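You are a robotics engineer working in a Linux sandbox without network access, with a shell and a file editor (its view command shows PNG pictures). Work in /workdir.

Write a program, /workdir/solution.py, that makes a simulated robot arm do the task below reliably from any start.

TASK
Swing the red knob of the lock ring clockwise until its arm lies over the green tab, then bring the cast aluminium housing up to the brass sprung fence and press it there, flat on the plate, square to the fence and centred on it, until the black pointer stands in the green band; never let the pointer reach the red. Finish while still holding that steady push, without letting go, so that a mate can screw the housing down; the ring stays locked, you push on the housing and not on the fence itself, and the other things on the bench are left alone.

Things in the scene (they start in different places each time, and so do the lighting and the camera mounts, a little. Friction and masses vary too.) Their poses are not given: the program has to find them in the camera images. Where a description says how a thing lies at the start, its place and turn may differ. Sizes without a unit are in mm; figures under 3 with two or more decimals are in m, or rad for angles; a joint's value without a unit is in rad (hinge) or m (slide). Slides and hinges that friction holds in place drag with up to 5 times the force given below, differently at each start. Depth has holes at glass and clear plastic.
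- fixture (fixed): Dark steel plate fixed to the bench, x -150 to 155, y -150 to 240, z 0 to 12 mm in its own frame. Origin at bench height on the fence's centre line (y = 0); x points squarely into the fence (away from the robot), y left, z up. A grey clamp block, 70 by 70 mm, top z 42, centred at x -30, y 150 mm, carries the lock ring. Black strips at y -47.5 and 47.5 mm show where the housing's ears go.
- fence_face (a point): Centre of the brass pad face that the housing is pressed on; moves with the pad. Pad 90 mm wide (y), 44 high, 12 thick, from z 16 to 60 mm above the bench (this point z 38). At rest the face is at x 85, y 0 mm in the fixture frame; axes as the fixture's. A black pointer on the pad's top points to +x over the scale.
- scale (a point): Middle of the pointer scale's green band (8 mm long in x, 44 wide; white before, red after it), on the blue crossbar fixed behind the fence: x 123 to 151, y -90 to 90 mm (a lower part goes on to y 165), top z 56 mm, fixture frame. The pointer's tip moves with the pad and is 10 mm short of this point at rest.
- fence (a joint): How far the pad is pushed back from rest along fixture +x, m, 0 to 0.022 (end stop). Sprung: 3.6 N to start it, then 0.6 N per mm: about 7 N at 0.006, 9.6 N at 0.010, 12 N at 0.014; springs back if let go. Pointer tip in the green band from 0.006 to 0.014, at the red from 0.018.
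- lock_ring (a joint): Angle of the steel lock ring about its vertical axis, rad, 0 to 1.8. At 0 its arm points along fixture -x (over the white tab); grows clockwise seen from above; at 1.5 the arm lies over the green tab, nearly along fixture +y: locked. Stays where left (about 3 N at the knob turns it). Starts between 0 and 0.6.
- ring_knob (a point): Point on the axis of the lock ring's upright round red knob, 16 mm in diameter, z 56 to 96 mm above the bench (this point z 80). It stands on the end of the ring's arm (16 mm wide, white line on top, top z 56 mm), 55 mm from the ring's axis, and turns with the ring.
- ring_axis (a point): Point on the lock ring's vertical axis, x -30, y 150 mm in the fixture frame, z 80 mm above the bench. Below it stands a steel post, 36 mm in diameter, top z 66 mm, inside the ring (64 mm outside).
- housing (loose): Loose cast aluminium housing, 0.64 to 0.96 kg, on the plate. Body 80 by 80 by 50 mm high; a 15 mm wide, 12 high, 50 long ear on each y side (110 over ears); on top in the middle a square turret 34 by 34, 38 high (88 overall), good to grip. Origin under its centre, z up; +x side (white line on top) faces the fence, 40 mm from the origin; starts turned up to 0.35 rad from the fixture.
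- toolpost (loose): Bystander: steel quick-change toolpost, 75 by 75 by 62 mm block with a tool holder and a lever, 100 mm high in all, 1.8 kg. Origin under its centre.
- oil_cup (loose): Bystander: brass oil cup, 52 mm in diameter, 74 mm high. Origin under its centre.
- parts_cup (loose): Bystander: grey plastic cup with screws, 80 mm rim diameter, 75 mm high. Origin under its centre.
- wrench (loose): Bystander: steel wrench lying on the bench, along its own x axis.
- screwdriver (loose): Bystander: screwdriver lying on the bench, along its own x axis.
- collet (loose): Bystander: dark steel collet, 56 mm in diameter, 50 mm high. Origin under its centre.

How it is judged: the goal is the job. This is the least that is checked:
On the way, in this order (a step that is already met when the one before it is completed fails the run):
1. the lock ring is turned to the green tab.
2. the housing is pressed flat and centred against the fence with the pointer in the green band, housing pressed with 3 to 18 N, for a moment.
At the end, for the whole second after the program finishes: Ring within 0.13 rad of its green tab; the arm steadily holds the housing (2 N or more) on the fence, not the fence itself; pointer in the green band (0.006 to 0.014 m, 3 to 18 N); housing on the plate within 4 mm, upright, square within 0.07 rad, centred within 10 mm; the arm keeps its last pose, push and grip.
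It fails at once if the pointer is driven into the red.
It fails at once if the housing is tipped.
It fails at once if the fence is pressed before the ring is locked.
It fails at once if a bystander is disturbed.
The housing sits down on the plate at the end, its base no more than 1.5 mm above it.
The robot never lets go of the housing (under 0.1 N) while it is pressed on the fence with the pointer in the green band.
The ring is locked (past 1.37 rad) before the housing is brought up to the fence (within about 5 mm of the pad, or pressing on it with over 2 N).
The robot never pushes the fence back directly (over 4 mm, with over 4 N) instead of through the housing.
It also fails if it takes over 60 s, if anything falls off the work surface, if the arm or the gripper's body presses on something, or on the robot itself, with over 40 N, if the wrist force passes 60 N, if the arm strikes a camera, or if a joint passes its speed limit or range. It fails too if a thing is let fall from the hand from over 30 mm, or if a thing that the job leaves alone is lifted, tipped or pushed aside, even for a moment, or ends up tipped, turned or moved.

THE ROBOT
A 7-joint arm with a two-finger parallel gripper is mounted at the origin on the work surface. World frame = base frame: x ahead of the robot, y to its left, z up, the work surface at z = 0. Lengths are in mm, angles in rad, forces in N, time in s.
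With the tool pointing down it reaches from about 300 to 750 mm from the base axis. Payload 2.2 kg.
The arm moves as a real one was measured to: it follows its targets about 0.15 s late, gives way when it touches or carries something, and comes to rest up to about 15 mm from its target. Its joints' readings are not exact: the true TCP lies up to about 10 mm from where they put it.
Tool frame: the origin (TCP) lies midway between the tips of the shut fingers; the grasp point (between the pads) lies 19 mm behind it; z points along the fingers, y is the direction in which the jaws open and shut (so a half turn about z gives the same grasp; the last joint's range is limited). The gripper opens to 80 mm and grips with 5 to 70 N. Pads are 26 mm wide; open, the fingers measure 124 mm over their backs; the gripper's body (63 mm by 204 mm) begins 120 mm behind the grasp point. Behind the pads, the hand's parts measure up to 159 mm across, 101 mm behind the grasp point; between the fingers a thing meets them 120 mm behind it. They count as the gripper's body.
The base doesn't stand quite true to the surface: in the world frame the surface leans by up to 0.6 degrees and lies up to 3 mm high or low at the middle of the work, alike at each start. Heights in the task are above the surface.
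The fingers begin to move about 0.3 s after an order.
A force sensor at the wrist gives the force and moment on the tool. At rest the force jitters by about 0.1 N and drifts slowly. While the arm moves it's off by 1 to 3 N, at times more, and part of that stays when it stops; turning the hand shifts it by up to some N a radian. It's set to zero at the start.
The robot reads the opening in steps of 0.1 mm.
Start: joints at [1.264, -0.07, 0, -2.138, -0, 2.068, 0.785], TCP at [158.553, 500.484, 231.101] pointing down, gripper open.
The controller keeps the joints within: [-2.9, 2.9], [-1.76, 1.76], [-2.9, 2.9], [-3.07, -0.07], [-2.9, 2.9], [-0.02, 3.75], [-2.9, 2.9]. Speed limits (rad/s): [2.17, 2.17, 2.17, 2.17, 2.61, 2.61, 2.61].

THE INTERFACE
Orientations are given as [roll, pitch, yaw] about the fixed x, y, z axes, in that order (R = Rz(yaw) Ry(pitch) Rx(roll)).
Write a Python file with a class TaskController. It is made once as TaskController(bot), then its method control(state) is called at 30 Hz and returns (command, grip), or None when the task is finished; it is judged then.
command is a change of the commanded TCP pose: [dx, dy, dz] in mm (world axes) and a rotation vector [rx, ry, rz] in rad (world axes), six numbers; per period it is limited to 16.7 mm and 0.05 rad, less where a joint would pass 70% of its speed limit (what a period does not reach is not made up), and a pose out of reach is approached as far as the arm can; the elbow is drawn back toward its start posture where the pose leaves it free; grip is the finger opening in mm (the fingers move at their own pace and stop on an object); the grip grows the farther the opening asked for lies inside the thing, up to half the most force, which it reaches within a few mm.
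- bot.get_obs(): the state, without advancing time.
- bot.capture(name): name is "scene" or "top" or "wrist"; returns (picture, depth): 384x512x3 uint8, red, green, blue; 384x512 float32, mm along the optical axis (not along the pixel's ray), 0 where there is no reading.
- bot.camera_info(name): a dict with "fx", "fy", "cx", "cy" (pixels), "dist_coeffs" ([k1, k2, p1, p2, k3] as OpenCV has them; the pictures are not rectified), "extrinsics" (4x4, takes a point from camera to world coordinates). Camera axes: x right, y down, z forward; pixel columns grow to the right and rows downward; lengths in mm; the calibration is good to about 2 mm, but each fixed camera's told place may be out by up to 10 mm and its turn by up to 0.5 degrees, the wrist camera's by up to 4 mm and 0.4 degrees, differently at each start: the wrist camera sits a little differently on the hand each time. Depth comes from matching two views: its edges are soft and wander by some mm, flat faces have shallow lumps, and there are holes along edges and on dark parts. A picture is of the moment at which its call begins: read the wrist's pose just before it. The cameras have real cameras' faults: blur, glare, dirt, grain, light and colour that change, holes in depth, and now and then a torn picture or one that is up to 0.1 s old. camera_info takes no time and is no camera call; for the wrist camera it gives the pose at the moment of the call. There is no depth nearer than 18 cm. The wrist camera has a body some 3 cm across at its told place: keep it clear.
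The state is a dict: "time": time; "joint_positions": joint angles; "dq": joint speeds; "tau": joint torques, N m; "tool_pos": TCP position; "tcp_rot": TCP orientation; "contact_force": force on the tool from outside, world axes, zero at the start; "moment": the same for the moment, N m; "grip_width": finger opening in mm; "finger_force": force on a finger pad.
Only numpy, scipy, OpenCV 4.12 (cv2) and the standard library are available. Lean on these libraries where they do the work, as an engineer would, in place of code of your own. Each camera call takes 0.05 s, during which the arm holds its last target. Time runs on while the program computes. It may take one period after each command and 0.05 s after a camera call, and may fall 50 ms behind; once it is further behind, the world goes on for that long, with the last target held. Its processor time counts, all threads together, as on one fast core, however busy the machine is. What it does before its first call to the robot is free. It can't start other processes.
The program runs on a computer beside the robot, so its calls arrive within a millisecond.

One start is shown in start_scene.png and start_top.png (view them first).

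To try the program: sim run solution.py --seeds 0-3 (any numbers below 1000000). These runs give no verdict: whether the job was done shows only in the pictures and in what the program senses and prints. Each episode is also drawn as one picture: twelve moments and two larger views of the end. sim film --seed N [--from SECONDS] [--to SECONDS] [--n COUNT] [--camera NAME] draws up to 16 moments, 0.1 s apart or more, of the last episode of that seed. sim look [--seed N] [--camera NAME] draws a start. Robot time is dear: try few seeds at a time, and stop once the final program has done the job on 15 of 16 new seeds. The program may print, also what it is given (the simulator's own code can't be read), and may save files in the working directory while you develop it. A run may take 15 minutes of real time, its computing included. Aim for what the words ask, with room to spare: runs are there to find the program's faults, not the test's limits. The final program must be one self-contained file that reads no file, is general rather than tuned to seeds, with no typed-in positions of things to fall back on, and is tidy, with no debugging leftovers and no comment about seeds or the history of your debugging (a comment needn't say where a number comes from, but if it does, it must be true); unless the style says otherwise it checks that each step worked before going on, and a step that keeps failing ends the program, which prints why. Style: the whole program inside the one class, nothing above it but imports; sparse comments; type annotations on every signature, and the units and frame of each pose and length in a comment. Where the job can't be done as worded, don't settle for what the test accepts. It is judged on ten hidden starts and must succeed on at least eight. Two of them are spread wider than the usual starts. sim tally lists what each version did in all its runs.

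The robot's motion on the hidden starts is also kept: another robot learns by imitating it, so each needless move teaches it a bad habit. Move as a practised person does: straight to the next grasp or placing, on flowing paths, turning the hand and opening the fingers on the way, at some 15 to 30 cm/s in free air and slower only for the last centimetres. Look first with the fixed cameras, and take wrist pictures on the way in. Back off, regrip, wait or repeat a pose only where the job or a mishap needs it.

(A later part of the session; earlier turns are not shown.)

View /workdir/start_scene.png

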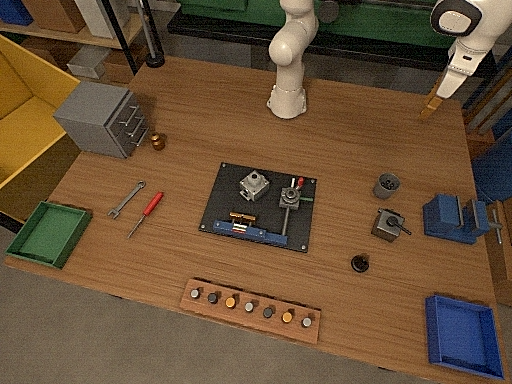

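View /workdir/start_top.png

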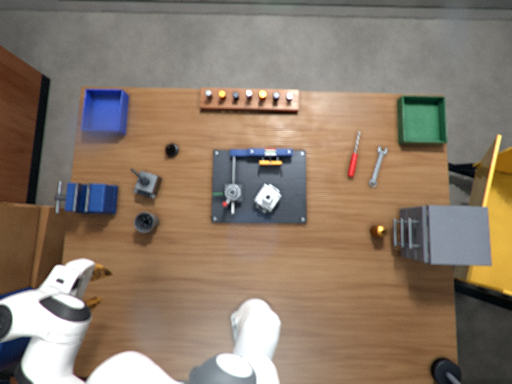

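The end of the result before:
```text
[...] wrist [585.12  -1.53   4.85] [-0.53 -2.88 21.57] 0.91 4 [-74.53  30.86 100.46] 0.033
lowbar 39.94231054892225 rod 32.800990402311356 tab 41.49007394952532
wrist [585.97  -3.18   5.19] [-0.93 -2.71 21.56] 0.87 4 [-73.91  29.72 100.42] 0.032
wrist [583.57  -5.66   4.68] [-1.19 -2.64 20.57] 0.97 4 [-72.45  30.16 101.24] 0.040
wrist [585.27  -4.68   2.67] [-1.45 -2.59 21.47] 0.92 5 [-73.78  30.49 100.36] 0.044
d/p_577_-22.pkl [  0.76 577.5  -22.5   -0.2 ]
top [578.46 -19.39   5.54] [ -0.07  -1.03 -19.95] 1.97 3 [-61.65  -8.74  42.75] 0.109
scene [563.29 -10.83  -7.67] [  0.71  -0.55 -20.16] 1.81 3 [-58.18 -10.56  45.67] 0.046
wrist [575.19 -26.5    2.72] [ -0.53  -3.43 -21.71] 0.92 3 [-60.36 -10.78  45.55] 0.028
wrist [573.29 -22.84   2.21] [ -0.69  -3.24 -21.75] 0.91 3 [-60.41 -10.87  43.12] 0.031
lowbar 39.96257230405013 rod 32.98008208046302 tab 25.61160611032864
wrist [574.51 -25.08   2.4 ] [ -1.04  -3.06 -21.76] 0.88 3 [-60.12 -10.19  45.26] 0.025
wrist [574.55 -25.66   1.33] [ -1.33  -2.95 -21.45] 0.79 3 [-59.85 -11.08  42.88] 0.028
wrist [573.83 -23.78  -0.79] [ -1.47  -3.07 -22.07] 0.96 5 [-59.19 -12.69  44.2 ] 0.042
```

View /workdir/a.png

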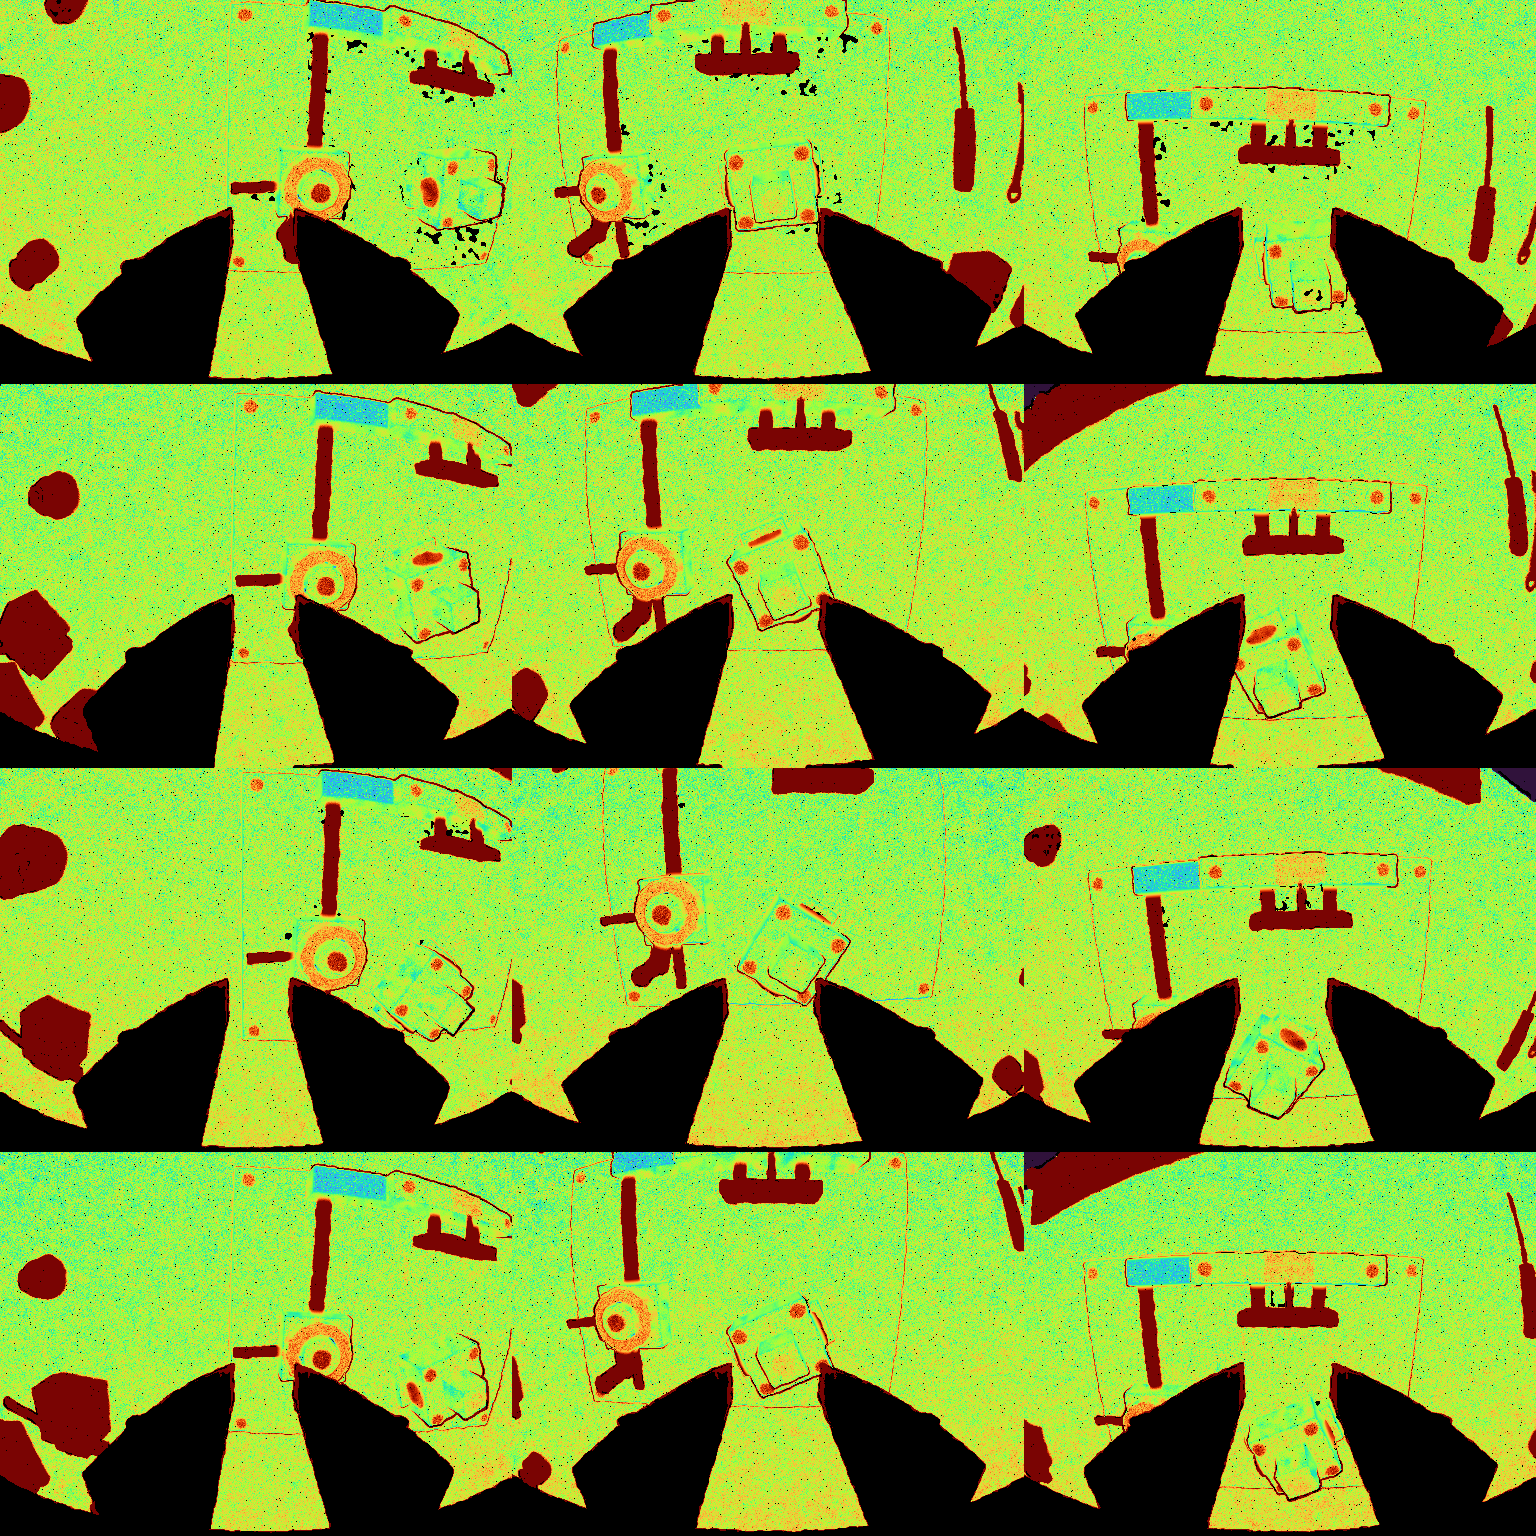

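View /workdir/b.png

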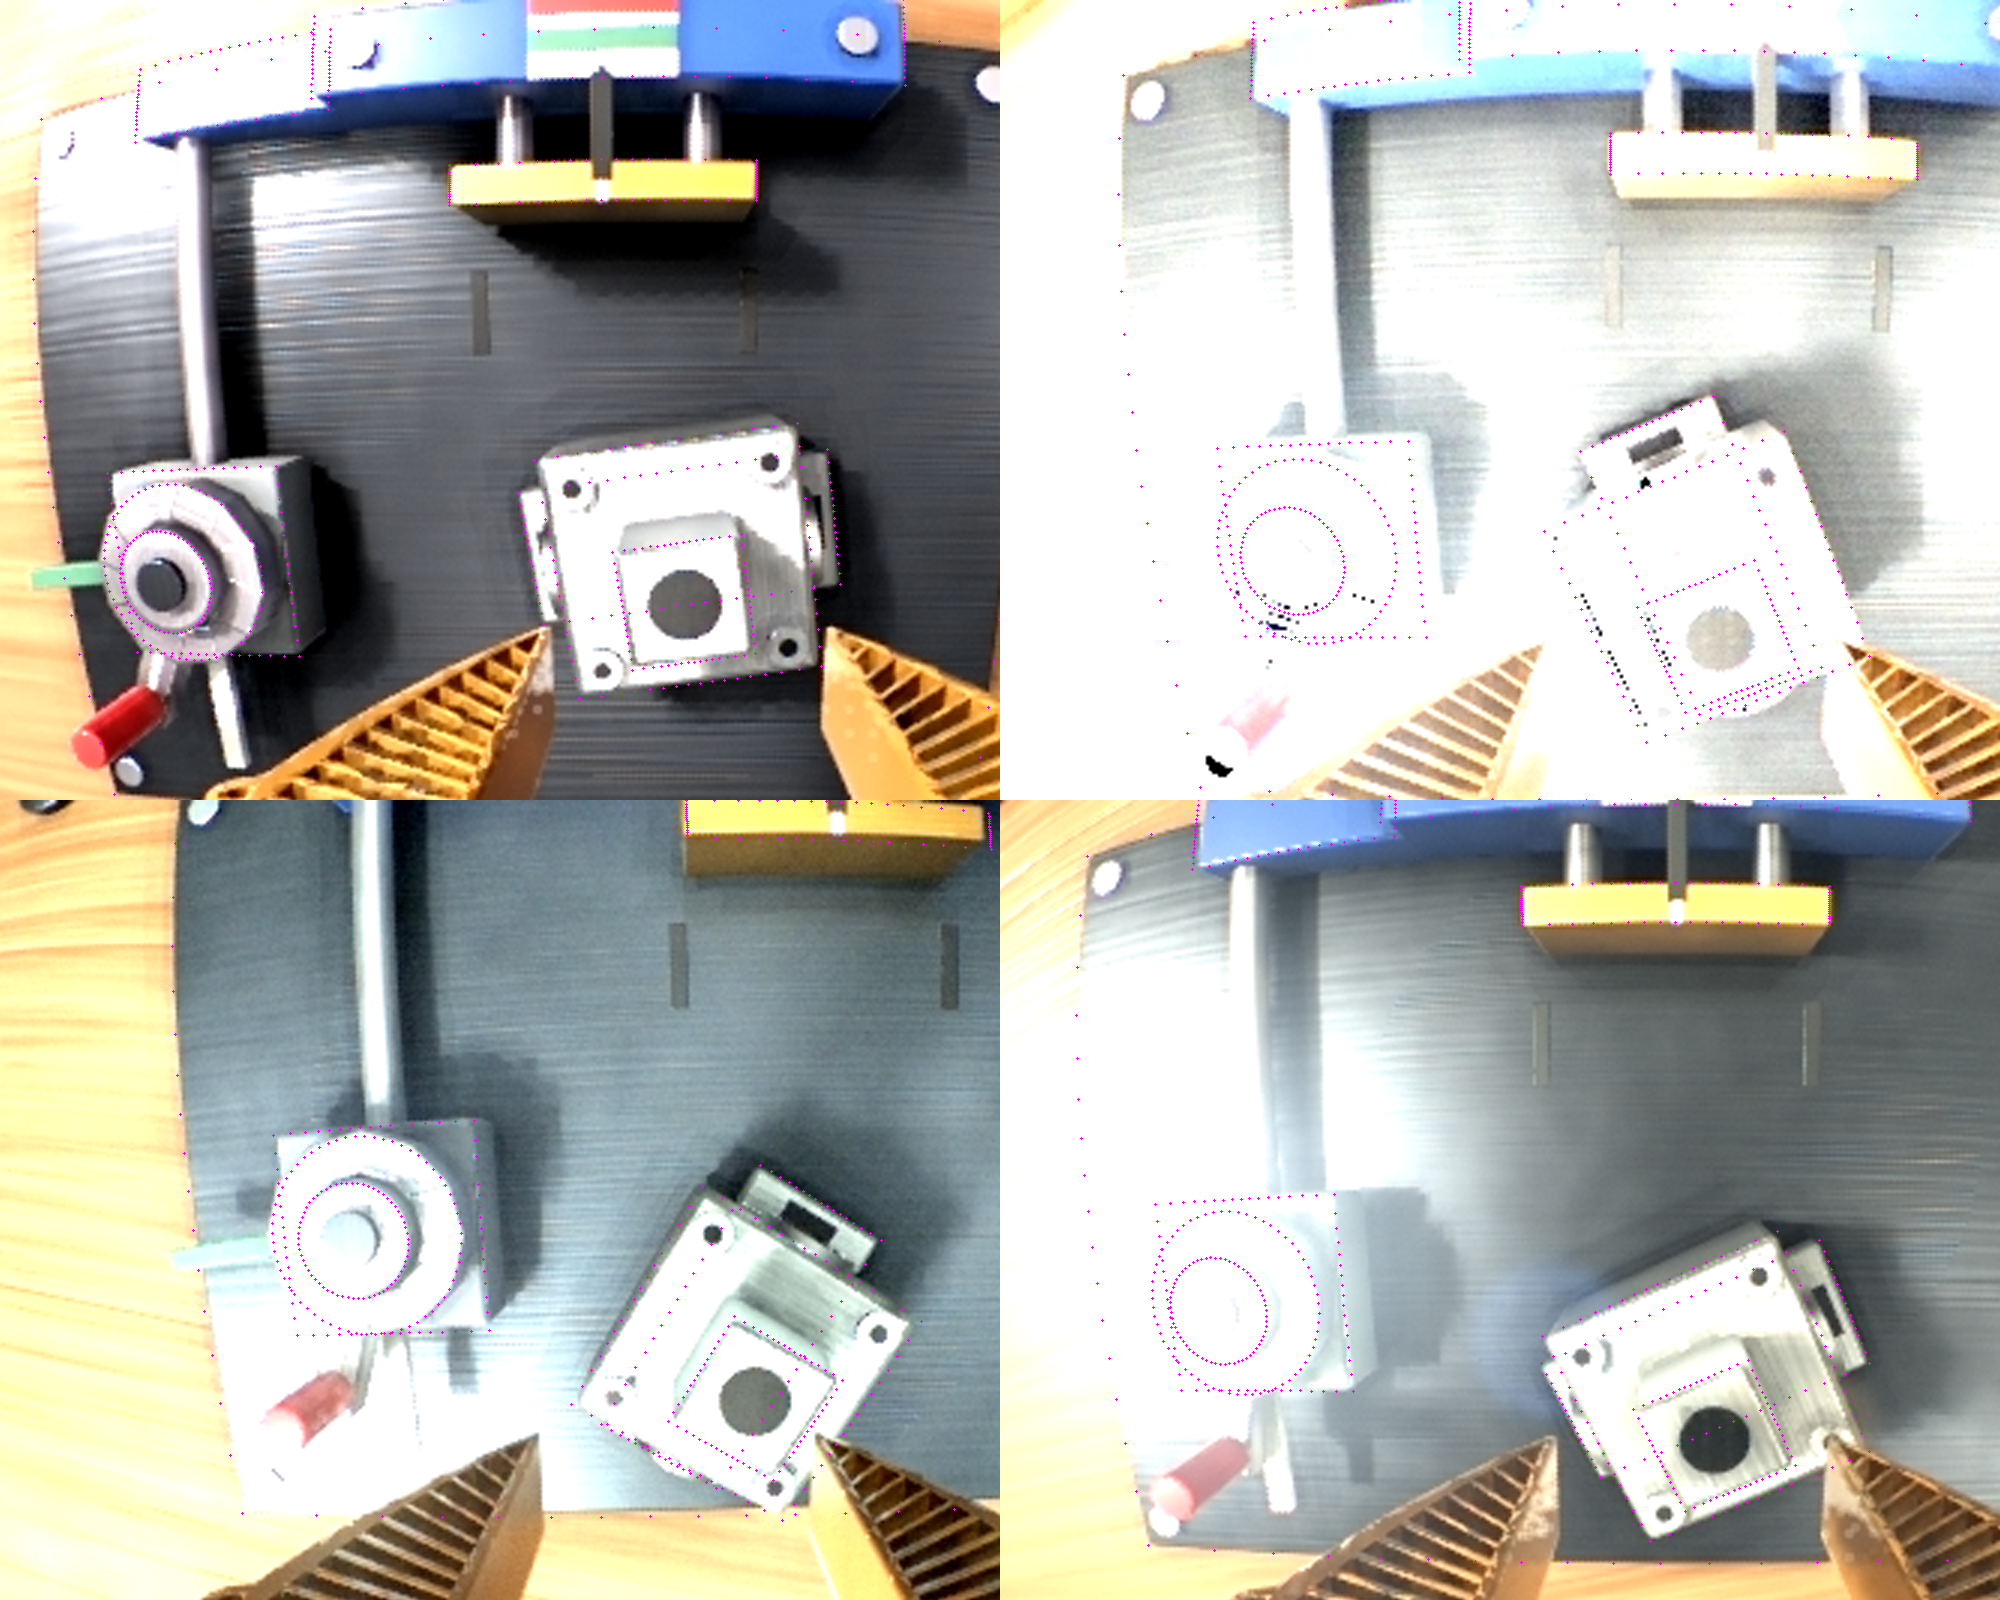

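```bash
cd /workdir; cat > solution.py <<'E'
from typing import Any, Callable, Generator, Iterator, Optional, Sequence

import cv2
import numpy as np
from scipy.optimize import least_squares
from scipy.spatial.transform import Rotation


class TaskController:
    """Locks the ring, then holds the housing against the sprung fence.

    Units are mm, rad, N and s throughout.
    A pose is [x, y, z, rotation vector]; its frame is named where it is used.
    A waypoint is the TCP's [x, y, z, yaw] in the fixture frame, hand square to the plate.
    """

    # Upright prisms in each thing's own frame, mm: centre x, y; half size x, y; radius; top z.
    FIXTURE = np.array([
        (0, 0, 1e4, 1e4, 0, 0),  # bench
        (2.5, 45, 152.5, 195, 0, 12),  # plate
        (137, 127.5, 14, 37.5, 0, 40),  # low part of the crossbar
        (137, 0, 14, 90, 0, 56),  # crossbar
        (-30, 150, 35, 35, 0, 42),  # clamp block
        (-30, 150, 0, 0, 32, 58),  # ring
        (-30, 150, 0, 0, 18, 66),  # post
    ])
    HOUSING = np.array([(0, 0, 40, 40, 0, 50), (0, 0, 25, 55, 0, 12), (0, 0, 17, 17, 0, 88)])
    RING_ARM = np.array([(-46, 0, 17, 8, 0, 56), (-55, 0, 0, 0, 8, 96)])
    PAD = np.array([(77, 0, 20, 45, 0, 60)])  # drawn out into the housing, which hides its face

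    # Fixture frame, mm.
    PLATE_Z = 12.0
    RING_AXIS = np.array([-30.0, 150.0])
    KNOB_RADIUS = 55.0  # from the ring's axis
    KNOB_GRIP_Z, TURRET_GRIP_Z, CLEAR_Z = 73.0, 70.0, 130.0  # TCP heights
    CARRY_LIFT = 12.0
    TOUCH_X = 45.0  # housing origin when it just meets the pad
    STANDOFF = 9.0  # gap to the pad at which the housing is set down
    GREEN = 10.0  # fence travel at the middle of the green band

    LOCKED = 1.5  # ring angle, rad
    KNOB_WIDTH, TURRET_WIDTH, JAW_MARGIN = 16.0, 34.0, 28.0  # mm across the jaws
    SPEED, TURN_RATE = 200.0, 1.0  # means over a stroke, mm/s and rad/s
    PERIOD, LAG = 1 / 30, 0.16  # s
    TRIES = 3

    # Height map of the bench, world frame: corner and cell size in mm, shape in cells.
    MAP_CORNER, MAP_CELL, MAP_SHAPE = np.array([0.0, -700.0]), 5.0, (220, 280)

    def __init__(self, bot: Any) -> None:
        self.bot = bot
        self.rng = np.random.default_rng(0)
        self.templates = {yaw: self._template(yaw) for yaw in np.arange(-1.0, 1.01, 0.05)}
        self.rays = {name: self._rays(name) for name in ("top", "scene", "wrist")}
        self.state = bot.get_obs()
        # fixture: pose, world frame; housing: [x, y, yaw], fixture frame; ring: angle;
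        # seat: the waypoint at which the held housing just meets the pad.
        self.seen: dict[str, Any] = {}
        self.known: dict[str, Any] = {}  # eases toward self.seen, so that paths bend smoothly
        self.waypoint = np.zeros(4)
        self.sent = self._tool_pose()  # commanded pose, world frame
        self.expected = self.sent.copy()  # where the lagging arm should be, world frame
        self.trim = np.zeros(6)  # offset that cancels sag and friction, world frame
        self.free_force = np.zeros(3)  # wrist reading with an empty hand, world frame
        self.grip = float(self.state["grip_width"])
        self.steps = self._job()

    def control(self, state: dict) -> Optional[tuple[np.ndarray, float]]:
        self.state = state
        try:
            return next(self.steps, None)
        except RuntimeError as reason:
            print(f"Stopped: {reason}")
            return None

    # ---- The job ----

    def _job(self) -> Iterator[tuple]:
        self._survey()
        for _ in range(self.TRIES):
            if not self._ring_locked() and not (yield from self._lock_ring()):
                trouble = "the ring could not be turned to the green tab"
            elif not (yield from self._grasp_housing()):
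                trouble = "the housing could not be gripped by its turret"
            elif not self._ring_locked():
                trouble = "the ring did not stay on the green tab"
                yield from self._release()
            else:
                break
        else:
            raise RuntimeError(trouble)
        yield from self._carry_housing()
        yield from self._set_down()
        yield from self._press()

    def _ring_locked(self) -> bool:
        return abs(self.seen["ring"] - self.LOCKED) < 0.1

    def _lock_ring(self) -> Generator[tuple, None, bool]:
        if not (yield from self._grasp(lambda: self._at_knob(self.known["ring"]), self.KNOB_WIDTH)):
            return False
        angle = self.known["ring"]
        for _ in range(self.TRIES):
            turn = self.LOCKED - self.seen["ring"]
            duration = 0.3 + abs(turn) / self.TURN_RATE
            for t in self._clock(duration + 0.3):
                now = angle + turn * self._ease(t / duration)
                radial = np.array([-np.cos(now), np.sin(now), 0.0])
                yield self._servo(self._at_knob(now), soft_axis=radial)
            angle += turn
            if self._insist(self._look_at_ring) and abs(self.seen["ring"] - self.LOCKED) < 0.06:
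                break
            if not self._holding(self.KNOB_WIDTH) or abs(self.seen["ring"] - self.LOCKED) > 0.3:
                break
        yield from self._release()
        return self._ring_locked()

    def _at_knob(self, angle: float) -> np.ndarray:
        """Waypoint on the knob at this ring angle, the jaws closing along the ring's arm."""
        xy = self.RING_AXIS + self.KNOB_RADIUS * np.array([-np.cos(angle), np.sin(angle)])
        return np.array([*xy, self.KNOB_GRIP_Z, np.pi / 2 - angle])

    def _grasp_housing(self) -> Generator[tuple, None, bool]:
        side = self._turret_side()

        def at_turret() -> np.ndarray:
            x, y, yaw = self.known["housing"]
            return np.array([x, y, self.TURRET_GRIP_Z, yaw + side])

        self.seen["seat"] = self.known["seat"] = np.array([self.TOUCH_X, 0, self.TURRET_GRIP_Z, side])
        return (yield from self._grasp(at_turret, self.TURRET_WIDTH))

    def _turret_side(self) -> float:
        """Hand yaw in the housing frame that needs least turning and suits the last joint."""
        x, y, yaw = self.seen["housing"]
        hand, last_joint = self.state["tool_pos"], self.state["joint_positions"][6]
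        places = self._out_of(self.seen["fixture"], np.array([[x, y, 0], [self.TOUCH_X, 0, 0]]))
        swings = np.arctan2(places[:, 1], places[:, 0]) - np.arctan2(hand[1], hand[0])

        def cost(side: float) -> float:
            turns = np.array([yaw, 0]) + side - self.waypoint[3]
            excess = max(np.abs(last_joint + swings - turns).max() - 2.6, 0)
            return abs(turns[0]) + 0.3 * abs(side) + 100 * excess

        return min((0.0, np.pi / 2, -np.pi / 2), key=cost)

    def _carry_housing(self) -> Iterator[tuple]:
        lifted = self.waypoint + [0, 0, self.CARRY_LIFT, 0]

        def route() -> list[np.ndarray]:
            return [lifted, self.known["seat"] + [-self.STANDOFF, 0, self.CARRY_LIFT / 2, 0]]

        for to_go, look in self._glide(route, looks=(0.45, 0.1)):
            if look:
                self._look_at_held_housing()
            yield self._servo(self.waypoint)
        if not self._holding(self.TURRET_WIDTH):
            raise RuntimeError("the housing slipped out of the hand")

    def _set_down(self) -> Iterator[tuple]:
        start, hanging = self.waypoint, self._force()[2]
        for t in self._clock(1.5):
            yield self._servo(np.array([self.known["seat"][0] - self.STANDOFF, self.known["seat"][1],
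                                        start[2] - 18 * t, self.known["seat"][3]]))
            if self._force()[2] > min(hanging + 3.5, 0):
                return
        raise RuntimeError("the housing did not meet the plate")

    def _press(self) -> Iterator[tuple]:
        move = np.array([self.STANDOFF + self.GREEN, 0, 0, 0])
        for attempt in range(2 * self.TRIES):
            start, duration = self.waypoint, 0.4 + np.linalg.norm(move[:2]) / 25
            for t in self._clock(duration + 0.6):
                # The hand takes some of the weight while sliding, then bears down to seat it.
                down = 4.0 if attempt or t > duration else -2.0
                yield self._servo(start + move * self._ease(t / duration), np.eye(3)[2], down)
                if self._force()[0] < -26:
                    raise RuntimeError("the housing jams on its way into the fence")
            view = self._insist(self._look_at_fence)
            if view is None:
                raise RuntimeError("the wrist camera cannot make out the fence")
            travel, housing = view
            move = np.array([self.GREEN - travel, -housing[1], 0, -housing[5]])
            move[np.abs(move) < [1.5, 4, 0, 0.04]] = 0
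            flat = housing[2] - self.PLATE_Z < 1.2 and np.linalg.norm(housing[3:5]) < 0.04
            pushing = self._force()[0] < -3 and self._force()[2] > 0
            if not self._holding(self.TURRET_WIDTH):
                raise RuntimeError("the housing slipped out of the hand")
            if flat and pushing and not move.any():
                print(f"Holding: ring at {self.seen['ring']:.2f} rad, fence back {travel:.1f} mm")
                return
            move = np.clip(move, [-4, -4, 0, -0.05], [4, 4, 0, 0.05])
        raise RuntimeError("the housing does not settle flat and square in the green band")

    # ---- Hand ----

    def _grasp(self, goal: Callable[[], np.ndarray], width: float) -> Generator[tuple, None, bool]:
        """Arcs over to the waypoint, looking on the way in, and grips a thing this wide (mm)."""
        start = self.waypoint

        def route() -> list[np.ndarray]:
            end = goal()
            rise = [np.array([*start[:2], self.CLEAR_Z, start[3]])] if start[2] < self.CLEAR_Z else []
            return rise + [np.array([*end[:2], self.CLEAR_Z, end[3]]), end]

        self.grip = width + self.JAW_MARGIN
        for to_go, look in self._glide(route, looks=(0.85, 0.5, 0.2)):
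            if look:
                self._look_around()
            if to_go < 0.1:
                self.grip = width - 10
            yield self._servo(self.waypoint)
            if to_go < 0.7 and self._force()[2] > 15:
                self.grip = width + self.JAW_MARGIN
                return False
        self.free_force = np.array(self.state["contact_force"])
        for _ in self._clock(1.5):
            yield self._servo(goal())
            if self._holding(width) and self.state["finger_force"] > 20:
                return True
        yield from self._release()
        return False

    def _holding(self, width: float) -> bool:
        return abs(self.state["grip_width"] - width) < 4 and self.state["finger_force"] > 5

    def _release(self) -> Iterator[tuple]:
        held = self.state["grip_width"]
        self.grip = min(held + self.JAW_MARGIN, 80.0)
        for _ in self._clock(1.5):
            yield self._servo(self.waypoint)
            if self.state["grip_width"] > held + 3:
                return
        raise RuntimeError("the fingers do not open")

    # ---- Motion ----

    def _clock(self, duration: float) -> Iterator[float]:
        start, t = self.state["time"], 0.0
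        while t < duration:
            t = min(self.state["time"] - start + self.PERIOD, duration)
            yield t

    @staticmethod
    def _ease(share: Any) -> Any:
        return 0.5 - 0.5 * np.cos(np.pi * np.clip(share, 0, 1))

    def _glide(self, route: Callable[[], list], looks: Sequence[float]) -> Iterator[tuple[float, bool]]:
        """Leads self.waypoint along the route in overlapping strokes.

        Yields the time to go, and whether one of the looks (given as times to go) is due.
        """
        start, due = self.waypoint, list(looks)
        strokes = np.diff([start, *route()], axis=0)
        lengths = np.linalg.norm(strokes[:, :3], axis=1)
        spans = np.max([lengths / self.SPEED, 0.2 + 0.07 * np.sqrt(lengths),
                        np.abs(strokes[:, 3]) / self.TURN_RATE], axis=0)
        spans[-1] += 0.2
        begins = np.r_[0, np.cumsum(spans[:-1] - 0.4 * np.minimum(spans[:-1], spans[1:]))]
        total = begins[-1] + spans[-1]
        for t in self._clock(total):
            self.waypoint = start + self._ease((t - begins) / spans) @ np.diff([start, *route()], axis=0)
            look = bool(due) and total - t <= due[0]
            due = due[look:]
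            yield total - t, look

    def _servo(self, waypoint: np.ndarray, soft_axis: Optional[np.ndarray] = None,
               force: float = 0.0) -> tuple[np.ndarray, float]:
        """One command toward the waypoint; along soft_axis (fixture frame) it keeps a force instead."""
        self.waypoint = waypoint
        self.known = {key: old + 0.25 * (self.seen[key] - old) for key, old in self.known.items()}
        fixture = self.known["fixture"]
        level = Rotation.from_rotvec(fixture[3:])
        target = np.r_[self._out_of(fixture, waypoint[:3]),
                       (level * Rotation.from_euler("xyz", [np.pi, 0, waypoint[3]])).as_rotvec()]

        lead = self._difference(target, self.expected)
        error = self._difference(self.expected, self._tool_pose())
        self.expected = self._shifted(self.expected, lead * self.PERIOD / self.LAG)
        # The lag is only roughly known, so errors count for less at speed.
        rate = 3.0 * error / (1 + (np.linalg.norm(lead[:3]) / 15) ** 2)
        rate[5] /= 1 + (lead[5] / 0.03) ** 2
        if soft_axis is not None:
            axis = level.apply(soft_axis)
            rate[:3] += axis * (1.2 * (self._force() @ soft_axis - force) - rate[:3] @ axis)
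        limit = np.repeat([30.0, 0.12], 3)
        self.trim = np.clip(self.trim + rate * self.PERIOD, -limit, limit)

        command = self._difference(self._shifted(target, self.trim), self.sent)
        command /= max(1.0, np.linalg.norm(command[:3]) / 14, np.linalg.norm(command[3:]) / 0.049)
        self.sent = self._shifted(self.sent, command)
        return command, self.grip

    def _tool_pose(self) -> np.ndarray:
        """Pose of the TCP, world frame."""
        return np.r_[self.state["tool_pos"], Rotation.from_euler("xyz", self.state["tcp_rot"]).as_rotvec()]

    def _force(self) -> np.ndarray:
        """Force on the hand, fixture axes."""
        return (self.state["contact_force"] - self.free_force) @ self._matrix(self.known["fixture"])

    # ---- Fixed cameras ----

    def _survey(self) -> None:
        """Finds everything from both fixed cameras, which must agree."""
        for _ in range(self.TRIES):
            top, scene = self._survey_from("top"), self._survey_from("scene")
            if top is None or scene is None:
                continue
            scene["housing"][2] += np.pi * np.round((top["housing"][2] - scene["housing"][2]) / np.pi)
            if (np.abs(top["housing"] - scene["housing"]) < [12, 12, 0.25]).all():
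                break
        else:
            raise RuntimeError("the fixed cameras do not show the fixture, ring and housing clearly")
        self.seen = {key: (top[key] + scene[key]) / 2 for key in top}
        # The housing's shape repeats every half turn; its front is the side nearer the fence.
        self.seen["housing"][2] -= np.pi * np.round(self.seen["housing"][2] / np.pi)
        self.known = dict(self.seen)
        self.state = self.bot.get_obs()
        fixture = self.seen["fixture"]
        self.waypoint = np.r_[self._into(fixture, self.sent[:3]), self.state["tcp_rot"][2] - fixture[5]]

    def _survey_from(self, camera: str) -> Optional[dict[str, Any]]:
        info = self.bot.camera_info(camera)
        depth = self.bot.capture(camera)[1]
        points = self._points(camera, info, depth, depth > 0)
        fixture = self._fit_fixture(points, self._find_fixture(points), noise=3.0)
        if fixture is None:
            return None
        local = self._into(fixture, points)
        x, y, z = local.T
        turret = local[(np.abs(x) < 150) & (y > -150) & (y < 100) & (z > 80) & (z < 115)]
        ring = self._fit_ring(local, noise=3.0)
        if len(turret) < 10 or ring is None:
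            return None
        centre = np.median(turret[:, :2], axis=0)
        fits = [self._fit_housing(local, np.array([*centre, self.PLATE_Z, 0, 0, yaw]), (0, 1, 5), 3.0)
                for yaw in np.arange(4) * np.pi / 4]
        housing, match = max(fits, key=lambda fit: fit[1])
        return {"fixture": fixture, "ring": ring, "housing": housing[[0, 1, 5]]} if match > 0.5 else None

    def _template(self, yaw: float) -> np.ndarray:
        """Height map of the fixture turned by yaw, centred on its origin."""
        cells = np.mgrid[-58:59, -58:59, 0:1].reshape(3, -1).T * self.MAP_CELL
        inside = self._outline_distance(self._into(np.array([0, 0, 0, 0, 0, yaw]), cells), self.FIXTURE) < 0
        return (inside * self.FIXTURE[:, 5:]).max(axis=0).reshape(117, 117).astype(np.float32)

    def _find_fixture(self, points: np.ndarray) -> np.ndarray:
        """Rough fixture pose from points, both in the world frame."""
        cells = np.floor((points[:, :2] - self.MAP_CORNER) / self.MAP_CELL).astype(int)
        keep = ((cells >= 0) & (cells < self.MAP_SHAPE)).all(axis=1) & (points[:, 2] < 120)
        index, size = np.ravel_multi_index(cells[keep].T, self.MAP_SHAPE), np.prod(self.MAP_SHAPE)
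        total, count = (
            cv2.GaussianBlur(np.bincount(index, weights, size).reshape(self.MAP_SHAPE).astype(np.float32),
                             (0, 0), 0.7)
            for weights in (np.clip(points[keep, 2], -10, 60), None))
        heights, matches = total / (count + 1e-6), []
        for yaw, template in self.templates.items():
            _, score, _, (col, row) = cv2.minMaxLoc(cv2.matchTemplate(heights, template, cv2.TM_CCOEFF_NORMED))
            xy = self.MAP_CORNER + self.MAP_CELL * (np.array([row, col]) + len(template) / 2)
            matches.append((score, *xy, 0, 0, 0, yaw))
        return np.array(max(matches)[1:])

    # ---- Wrist camera ----

    def _insist(self, look: Callable[[], Any]) -> Any:
        return next(filter(None, (look() for _ in range(self.TRIES))), None)

    def _wrist_view(self) -> Optional[np.ndarray]:
        """Locates the fixture afresh and returns the points seen, fixture frame."""
        self.state = self.bot.get_obs()
        info = self.bot.camera_info("wrist")
        depth = self.bot.capture("wrist")[1]
        # Soft depth steps are snapped to their nearer side; flat areas are thinned out.
        window = np.ones((5, 5), np.uint8)
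        far, near = cv2.dilate(depth, window), cv2.erode(np.where(depth > 0, depth, np.float32(1e5)), window)
        keep = (depth > 0) & ((far - near > 8) | (self.rng.random(depth.shape) < 0.08))
        depth = np.where(far - near > 18, np.where(depth - near < far - depth, near, far), depth)
        points = self._points("wrist", info, depth, keep)
        x, y, z = self._into(self._tool_pose(), points).T
        fingers = (z < 5) & (np.abs(x) < 20) & (np.abs(np.abs(y) - self.state["grip_width"] / 2 - 10) < 14)
        points = points[~fingers]
        fixture = self._fit_fixture(points, self.seen["fixture"], noise=1.5)
        if fixture is None or np.linalg.norm((fixture - self.seen["fixture"])[:3]) > 40:
            return None
        self.seen["fixture"] = fixture
        return self._into(fixture, points)

    def _look_at_ring(self) -> bool:
        local = self._wrist_view()
        return local is not None and self._note_ring(local)

    def _note_ring(self, local: np.ndarray) -> bool:
        ring = self._fit_ring(local, noise=1.5, least=40)
        if ring is not None:
            self.seen["ring"] = ring
        return ring is not None

    def _look_around(self) -> None:
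        local = self._wrist_view()
        if local is None:
            return
        self._note_ring(local)
        x, y, yaw = self.seen["housing"]
        if np.linalg.norm(self.waypoint[:2] - [x, y]) < 80:
            housing, match = self._fit_housing(local, np.array([x, y, self.PLATE_Z, 0, 0, yaw]), (0, 1, 5), 1.5)
            if match > 0.5:
                self.seen["housing"] = housing[[0, 1, 5]]

    def _fit_held_housing(self, local: np.ndarray) -> Optional[tuple[np.ndarray, np.ndarray]]:
        """Pose of the housing in the fixture frame, and the TCP's [x, y, z, yaw] in the housing frame."""
        fixture, seat = self.seen["fixture"], self.seen["seat"]
        hand, yaw = self._into(fixture, self.state["tool_pos"]), self.state["tcp_rot"][2] - fixture[5]
        guess = np.array([*hand, 0, 0, yaw - seat[3]])
        guess[:3] = self._out_of(guess, [self.TOUCH_X, 0, self.PLATE_Z] - seat[:3])
        housing, match = self._fit_housing(local, guess, range(6), 1.5)
        return (housing, np.r_[self._into(housing, hand), yaw - housing[5]]) if match > 0.5 else None

    def _look_at_held_housing(self) -> None:
        local = self._wrist_view()
        held = None if local is None else self._fit_held_housing(local[local[:, 0] < 82])
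        if held is not None:
            seat = held[1] + [self.TOUCH_X, 0, self.PLATE_Z, 0]
            if (np.abs(seat - self.seen["seat"]) < [8, 8, 8, 0.1]).all():
                self.seen["seat"] = (seat + self.seen["seat"]) / 2

    def _look_at_fence(self) -> Optional[tuple[float, np.ndarray]]:
        """The fence's travel, read from the pad's back edge, and the housing's pose, fixture frame."""
        local = self._wrist_view()
        if local is None:
            return None
        x, y, z = local.T
        strips = local[(x > 92) & (x < 120) & (np.abs(y) > 6) & (np.abs(y) < 42) & ((z > 50) | (z < 25))]
        top = strips[strips[:, 2] > 50]
        if len(top) < 20:
            return None
        guess = np.array([np.percentile(top[:, 0], 75) - 97, 0, 0, 0, 0, 0])
        pad, match = self._fit(strips, self.PAD, guess, (0,), 1.5, floor=self.PLATE_Z)
        held = self._fit_held_housing(local[x < 82 + pad[0]])
        return (pad[0], held[0]) if match > 0.5 and held is not None else None

    # ---- Fitting shapes to depth points ----

    def _rays(self, camera: str) -> np.ndarray:
        """Each pixel's ray at unit depth, camera frame."""
        info = self.bot.camera_info(camera)
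        matrix = np.array([[info["fx"], 0, info["cx"]], [0, info["fy"], info["cy"]], [0, 0, 1]])
        pixels = np.dstack(np.meshgrid(np.arange(512.0), np.arange(384.0))).reshape(-1, 1, 2)
        flat = cv2.undistortPointsIter(pixels, matrix, np.asarray(info["dist_coeffs"]), None, None,
                                       (cv2.TERM_CRITERIA_COUNT, 10, 0))
        return np.dstack([flat.reshape(384, 512, 2), np.ones((384, 512))])

    def _points(self, camera: str, info: dict, depth: np.ndarray, keep: np.ndarray) -> np.ndarray:
        """The kept pixels as points, world frame."""
        place = np.asarray(info["extrinsics"])
        return (self.rays[camera][keep] * depth[keep, None]) @ place[:3, :3].T + place[:3, 3]

    def _fit_fixture(self, points: np.ndarray, pose: np.ndarray, noise: float) -> Optional[np.ndarray]:
        """Refines the fixture's pose, world frame, on its fixed parts."""
        for scale in (6.0, noise):
            x, y, z = self._into(pose, points).T
            moving = (z > 20) & (x < 113) & (y < 100)
            keep = (np.abs(x) < 175) & (np.abs(y - 45) < 215) & (z < 75) & ~moving
            pose, match = self._fit(points[keep], self.FIXTURE, pose, range(6), scale)
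        return pose if match > 0.5 else None

    def _fit_ring(self, local: np.ndarray, noise: float, least: int = 8) -> Optional[float]:
        """Ring angle from points in the fixture frame."""
        offset = local[:, :2] - self.RING_AXIS
        radius, angle = np.hypot(*offset.T), np.arctan2(offset[:, 1], -offset[:, 0])
        keep = (radius > 38) & (radius < 72) & (np.abs(angle - 0.9) < 1.3) & (np.abs(local[:, 2] - 77) < 27)
        if keep.sum() < least:
            return None
        guess = np.array([*self.RING_AXIS, 0, 0, 0, -np.median(angle[keep])])
        pose, match = self._fit(local[keep], self.RING_ARM, guess, (5,), noise)
        return -pose[5] if match > 0.4 else None

    def _fit_housing(self, local: np.ndarray, pose: np.ndarray, free: Sequence[int],
                     noise: float) -> tuple[np.ndarray, float]:
        """Refines the housing's pose on points, both in the fixture frame."""
        keep = (np.hypot(*(local[:, :2] - pose[:2]).T) < 70) & (local[:, 2] > 6) & (local[:, 2] < pose[2] + 96)
        return self._fit(local[keep], self.HOUSING, pose, free, noise, floor=self.PLATE_Z)

    def _fit(self, points: np.ndarray, prisms: np.ndarray, pose: np.ndarray, free: Sequence[int],
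             noise: float, floor: float = -np.inf) -> tuple[np.ndarray, float]:
        """Lays the prisms on the points by the free parts of their pose; also rates the match, 0 to 1.

        The pose and the floor's height are in the points' frame; noise is their scatter in mm.
        """
        if len(points) < 8:
            return pose, 0.0
        points = points[::len(points) // 2000 + 1]
        steps = np.diag([1, 1, 1, 0.01, 0.01, 0.01])[list(free)] * 10

        def gaps(change: np.ndarray) -> np.ndarray:
            own = self._into(pose + change @ steps, points)
            side, top = self._outline_distance(own, prisms), own[:, 2] - prisms[:, 5:]
            return np.minimum(self._corner_distance(side, top).min(axis=0), points[:, 2] - floor)

        fit = least_squares(gaps, np.zeros(len(steps)), loss="cauchy", f_scale=noise, ftol=1e-3, max_nfev=12)
        return pose + fit.x @ steps, float(np.mean(1 / (1 + (fit.fun / noise) ** 2)))

    def _outline_distance(self, points: np.ndarray, prisms: np.ndarray) -> np.ndarray:
        """Signed distance in plan from each prism (rows) to each point (columns)."""
        x, y = (np.abs(points[:, i] - prisms[:, i, None]) - prisms[:, i + 2, None] for i in (0, 1))
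        return self._corner_distance(x, y) - prisms[:, 4, None]

    @staticmethod
    def _corner_distance(a: np.ndarray, b: np.ndarray) -> np.ndarray:
        """Signed distance to a square corner from those to its two faces."""
        return np.sqrt(np.maximum(a, 0) ** 2 + np.maximum(b, 0) ** 2) + np.minimum(np.maximum(a, b), 0)

    # ---- Poses ----

    @staticmethod
    def _matrix(pose: np.ndarray) -> np.ndarray:
        return Rotation.from_rotvec(pose[3:]).as_matrix()

    def _into(self, pose: np.ndarray, points: np.ndarray) -> np.ndarray:
        return (points - pose[:3]) @ self._matrix(pose)

    def _out_of(self, pose: np.ndarray, points: np.ndarray) -> np.ndarray:
        return points @ self._matrix(pose).T + pose[:3]

    @staticmethod
    def _shifted(pose: np.ndarray, change: np.ndarray) -> np.ndarray:
        turn = Rotation.from_rotvec(change[3:]) * Rotation.from_rotvec(pose[3:])
        return np.r_[pose[:3] + change[:3], turn.as_rotvec()]

    @staticmethod
    def _difference(pose: np.ndarray, origin: np.ndarray) -> np.ndarray:
        turn = Rotation.from_rotvec(pose[3:]) * Rotation.from_rotvec(origin[3:]).inv()
        return np.r_[pose[:3] - origin[:3], turn.as_rotvec()]
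E
cat > wrap.txt <<'E'


import pickle
np.set_printoptions(precision=2,suppress=True,linewidth=200)
Base=TaskController
class Bot:
    def __init__(s,b): s.b=b; s.shots=[]
    def get_obs(s): return s.b.get_obs()
    def camera_info(s,n): s.i=s.b.camera_info(n); return s.i
    def capture(s,n):
        o=s.b.get_obs(); r=s.b.capture(n); s.shots.append([n,s.i,*r,o,None]); return r
class TaskController(Base):
    def __init__(s,bot):
        s.log=[]; s.fits=[]; s.ph=''; s.end=None; s.lines=[]
        super().__init__(Bot(bot))
    def _fit(s,pts,pr,pose,free,noise,floor=-np.inf):
        r=super()._fit(pts,pr,pose,free,noise,floor)
        if noise!=6: s.fits.append((s.state['time'],{7:'fix',3:'hou',2:'ring',1:'pad'}[len(pr)],len(pts),r[0],r[1],len(s.bot.shots)-1))
        return r
    def control(s,st):
        r=None
        if s.end is None:
            r=super().control(st)
            if r is None: s.end=st['time']
        s.state=st
        g=s.steps; ph=[]
        while g is not None and hasattr(g,'gi_code'): ph.append(g.gi_code.co_name); g=g.gi_yieldfrom
        if s.known:
            f=s.known['fixture']; R=s._matrix(f).T@s._matrix(s._tool_pose())
            s.log.append((st['time'],ph[-1],s.waypoint.copy(),np.r_[s._into(f,st['tool_pos']),np.arctan2(R[1,0],R[0,0])],R[:2,2],s._force(),s.trim.copy(),st['grip_width'],st['finger_force'],st['joint_positions'],None if r is None else r[0],st['tool_pos'],st['moment']))
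        if r is None:
            if s.known and st['time']<s.end+1.1: return np.zeros(6),s.grip
            if s.known:
                v=s._look_at_fence(); name='r_%d_%d'%tuple(s.fits[0][3][:2])
                print(name,'T %.1f'%s.end,'after:',v and ('%.1f'%v[0],v[1]*[1,1,1,100,100,100]),'F',s._force(),'seat',s.seen.get('seat'),'h0',s.seen['housing'])
            else: name='r_fail'
            pickle.dump((s.log,s.fits,s.bot.shots),open('/workdir/d/%s.pkl'%name,'wb'))
        return r
E
cat > go.sh <<'E'
cat solution.py wrap.txt > dev.py; sim run dev.py --seeds $1 | grep -v 'printed:'
E
cat > show.py <<'E'
import pickle,sys,numpy as np
np.set_printoptions(precision=1,suppress=True,linewidth=220,floatmode='fixed')
log,fits,sh=pickle.load(open('d/%s.pkl'%sys.argv[1],'rb')); n=int(sys.argv[2]); t0=float(sys.argv[3]) if len(sys.argv)>3 else 0; t1=float(sys.argv[4]) if len(sys.argv)>4 else 99
L=[(l[0],'%.2f %s wp%s e%s tilt%s F%s tr%s w%.1f f%.0f'%(l[0],l[1][1:7],l[2]*[1,1,1,100],(l[3]-l[2])*[1,1,1,100],l[4]*100,l[5],l[6]*[1,1,1,100,100,100],l[7],l[8])) for l in log[::n]]
L+=[(f[0],'   >> %.2f %s n%d %s m%.2f'%(f[0],f[1],f[2],f[3]*[1,1,1,100,100,100],f[4])) for f in fits]
for t,l in sorted(L,key=lambda x:x[0]):
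    if t0<=t<=t1: print(' '.join(l.split()))
E
sh go.sh 0-3
```

```text
seed 0: stopped at 0.42 s: the program stopped with an error, or used up its computing time (0.42 s, 0.32 s of it while the program computed)
  peaks (forces smoothed over 0.04 s; joint_speed as a share of its limit): {'wrist_N': 0.04, 'joint_speed': 0.0}
    Traceback (most recent call last):
      File "/workdir/dev.py", line 556, in control
        r=super().control(st)
      File "/workdir/dev.py", line 71, in control
        return next(self.steps, None)
      File "/workdir/dev.py", line 81, in _job
        if not self._ring_locked() and not (yield from self._lock_ring()):
                                            ^^^^^^^^^^^^^^^^^^^^^^^^^^^^
      File "/workdir/dev.py", line 100, in _lock_ring
        if not (yield from self._grasp(lambda: self._at_knob(self.known["ring"]), self.KNOB_WIDTH)):
                ^^^^^^^^^^^^^^^^^^^^^^^^^^^^^^^^^^^^^^^^^^^^^^^^^^^^^^^^^^^^^^^^^^^^^^^^^^^^^^^^^^
      File "/workdir/dev.py", line 207, in _grasp
        for to_go, look in self._glide(route, looks=(0.85, 0.5, 0.2)):
                           ~~~~~~~~~~~^^^^^^^^^^^^^^^^^^^^^^^^^^^^^^^
      File "/workdir/dev.py", line 264, in _glide
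        due = due[look:]
              ~~~^^^^^^^
    TypeError: slice indices must be integers or None or have an __index__ method
seed 1: stopped at 0.29 s: the program stopped with an error, or used up its computing time (0.29 s, 0.19 s of it while the program computed)
  peaks (forces smoothed over 0.04 s; joint_speed as a share of its limit): {'wrist_N': 0.04, 'joint_speed': 0.0}
    Traceback (most recent call last):
      File "/workdir/dev.py", line 556, in control
        r=super().control(st)
      File "/workdir/dev.py", line 71, in control
        return next(self.steps, None)
      File "/workdir/dev.py", line 81, in _job
        if not self._ring_locked() and not (yield from self._lock_ring()):
                                            ^^^^^^^^^^^^^^^^^^^^^^^^^^^^
      File "/workdir/dev.py", line 100, in _lock_ring
        if not (yield from self._grasp(lambda: self._at_knob(self.known["ring"]), self.KNOB_WIDTH)):
                ^^^^^^^^^^^^^^^^^^^^^^^^^^^^^^^^^^^^^^^^^^^^^^^^^^^^^^^^^^^^^^^^^^^^^^^^^^^^^^^^^^
      File "/workdir/dev.py", line 207, in _grasp
        for to_go, look in self._glide(route, looks=(0.85, 0.5, 0.2)):
                           ~~~~~~~~~~~^^^^^^^^^^^^^^^^^^^^^^^^^^^^^^^
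      File "/workdir/dev.py", line 264, in _glide
        due = due[look:]
              ~~~^^^^^^^
    TypeError: slice indices must be integers or None or have an __index__ method
seed 2: stopped at 0.42 s: the program stopped with an error, or used up its computing time (0.42 s, 0.33 s of it while the program computed)
  peaks (forces smoothed over 0.04 s; joint_speed as a share of its limit): {'wrist_N': 0.04, 'joint_speed': 0.0}
    Traceback (most recent call last):
      File "/workdir/dev.py", line 556, in control
        r=super().control(st)
      File "/workdir/dev.py", line 71, in control
        return next(self.steps, None)
      File "/workdir/dev.py", line 81, in _job
        if not self._ring_locked() and not (yield from self._lock_ring()):
                                            ^^^^^^^^^^^^^^^^^^^^^^^^^^^^
      File "/workdir/dev.py", line 100, in _lock_ring
        if not (yield from self._grasp(lambda: self._at_knob(self.known["ring"]), self.KNOB_WIDTH)):
                ^^^^^^^^^^^^^^^^^^^^^^^^^^^^^^^^^^^^^^^^^^^^^^^^^^^^^^^^^^^^^^^^^^^^^^^^^^^^^^^^^^
      File "/workdir/dev.py", line 207, in _grasp
        for to_go, look in self._glide(route, looks=(0.85, 0.5, 0.2)):
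                           ~~~~~~~~~~~^^^^^^^^^^^^^^^^^^^^^^^^^^^^^^^
      File "/workdir/dev.py", line 264, in _glide
        due = due[look:]
              ~~~^^^^^^^
    TypeError: slice indices must be integers or None or have an __index__ method
seed 3: stopped at 0.22 s: the program stopped with an error, or used up its computing time (0.22 s, 0.12 s of it while the program computed)
  peaks (forces smoothed over 0.04 s; joint_speed as a share of its limit): {'wrist_N': 0.04, 'joint_speed': 0.0}
    Traceback (most recent call last):
      File "/workdir/dev.py", line 556, in control
        r=super().control(st)
      File "/workdir/dev.py", line 71, in control
        return next(self.steps, None)
      File "/workdir/dev.py", line 81, in _job
        if not self._ring_locked() and not (yield from self._lock_ring()):
                                            ^^^^^^^^^^^^^^^^^^^^^^^^^^^^
      File "/workdir/dev.py", line 100, in _lock_ring
        if not (yield from self._grasp(lambda: self._at_knob(self.known["ring"]), self.KNOB_WIDTH)):
                ^^^^^^^^^^^^^^^^^^^^^^^^^^^^^^^^^^^^^^^^^^^^^^^^^^^^^^^^^^^^^^^^^^^^^^^^^^^^^^^^^^
      File "/workdir/dev.py", line 207, in _grasp
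        for to_go, look in self._glide(route, looks=(0.85, 0.5, 0.2)):
                           ~~~~~~~~~~~^^^^^^^^^^^^^^^^^^^^^^^^^^^^^^^
      File "/workdir/dev.py", line 264, in _glide
        due = due[look:]
              ~~~^^^^^^^
    TypeError: slice indices must be integers or None or have an __index__ method
4 run
```

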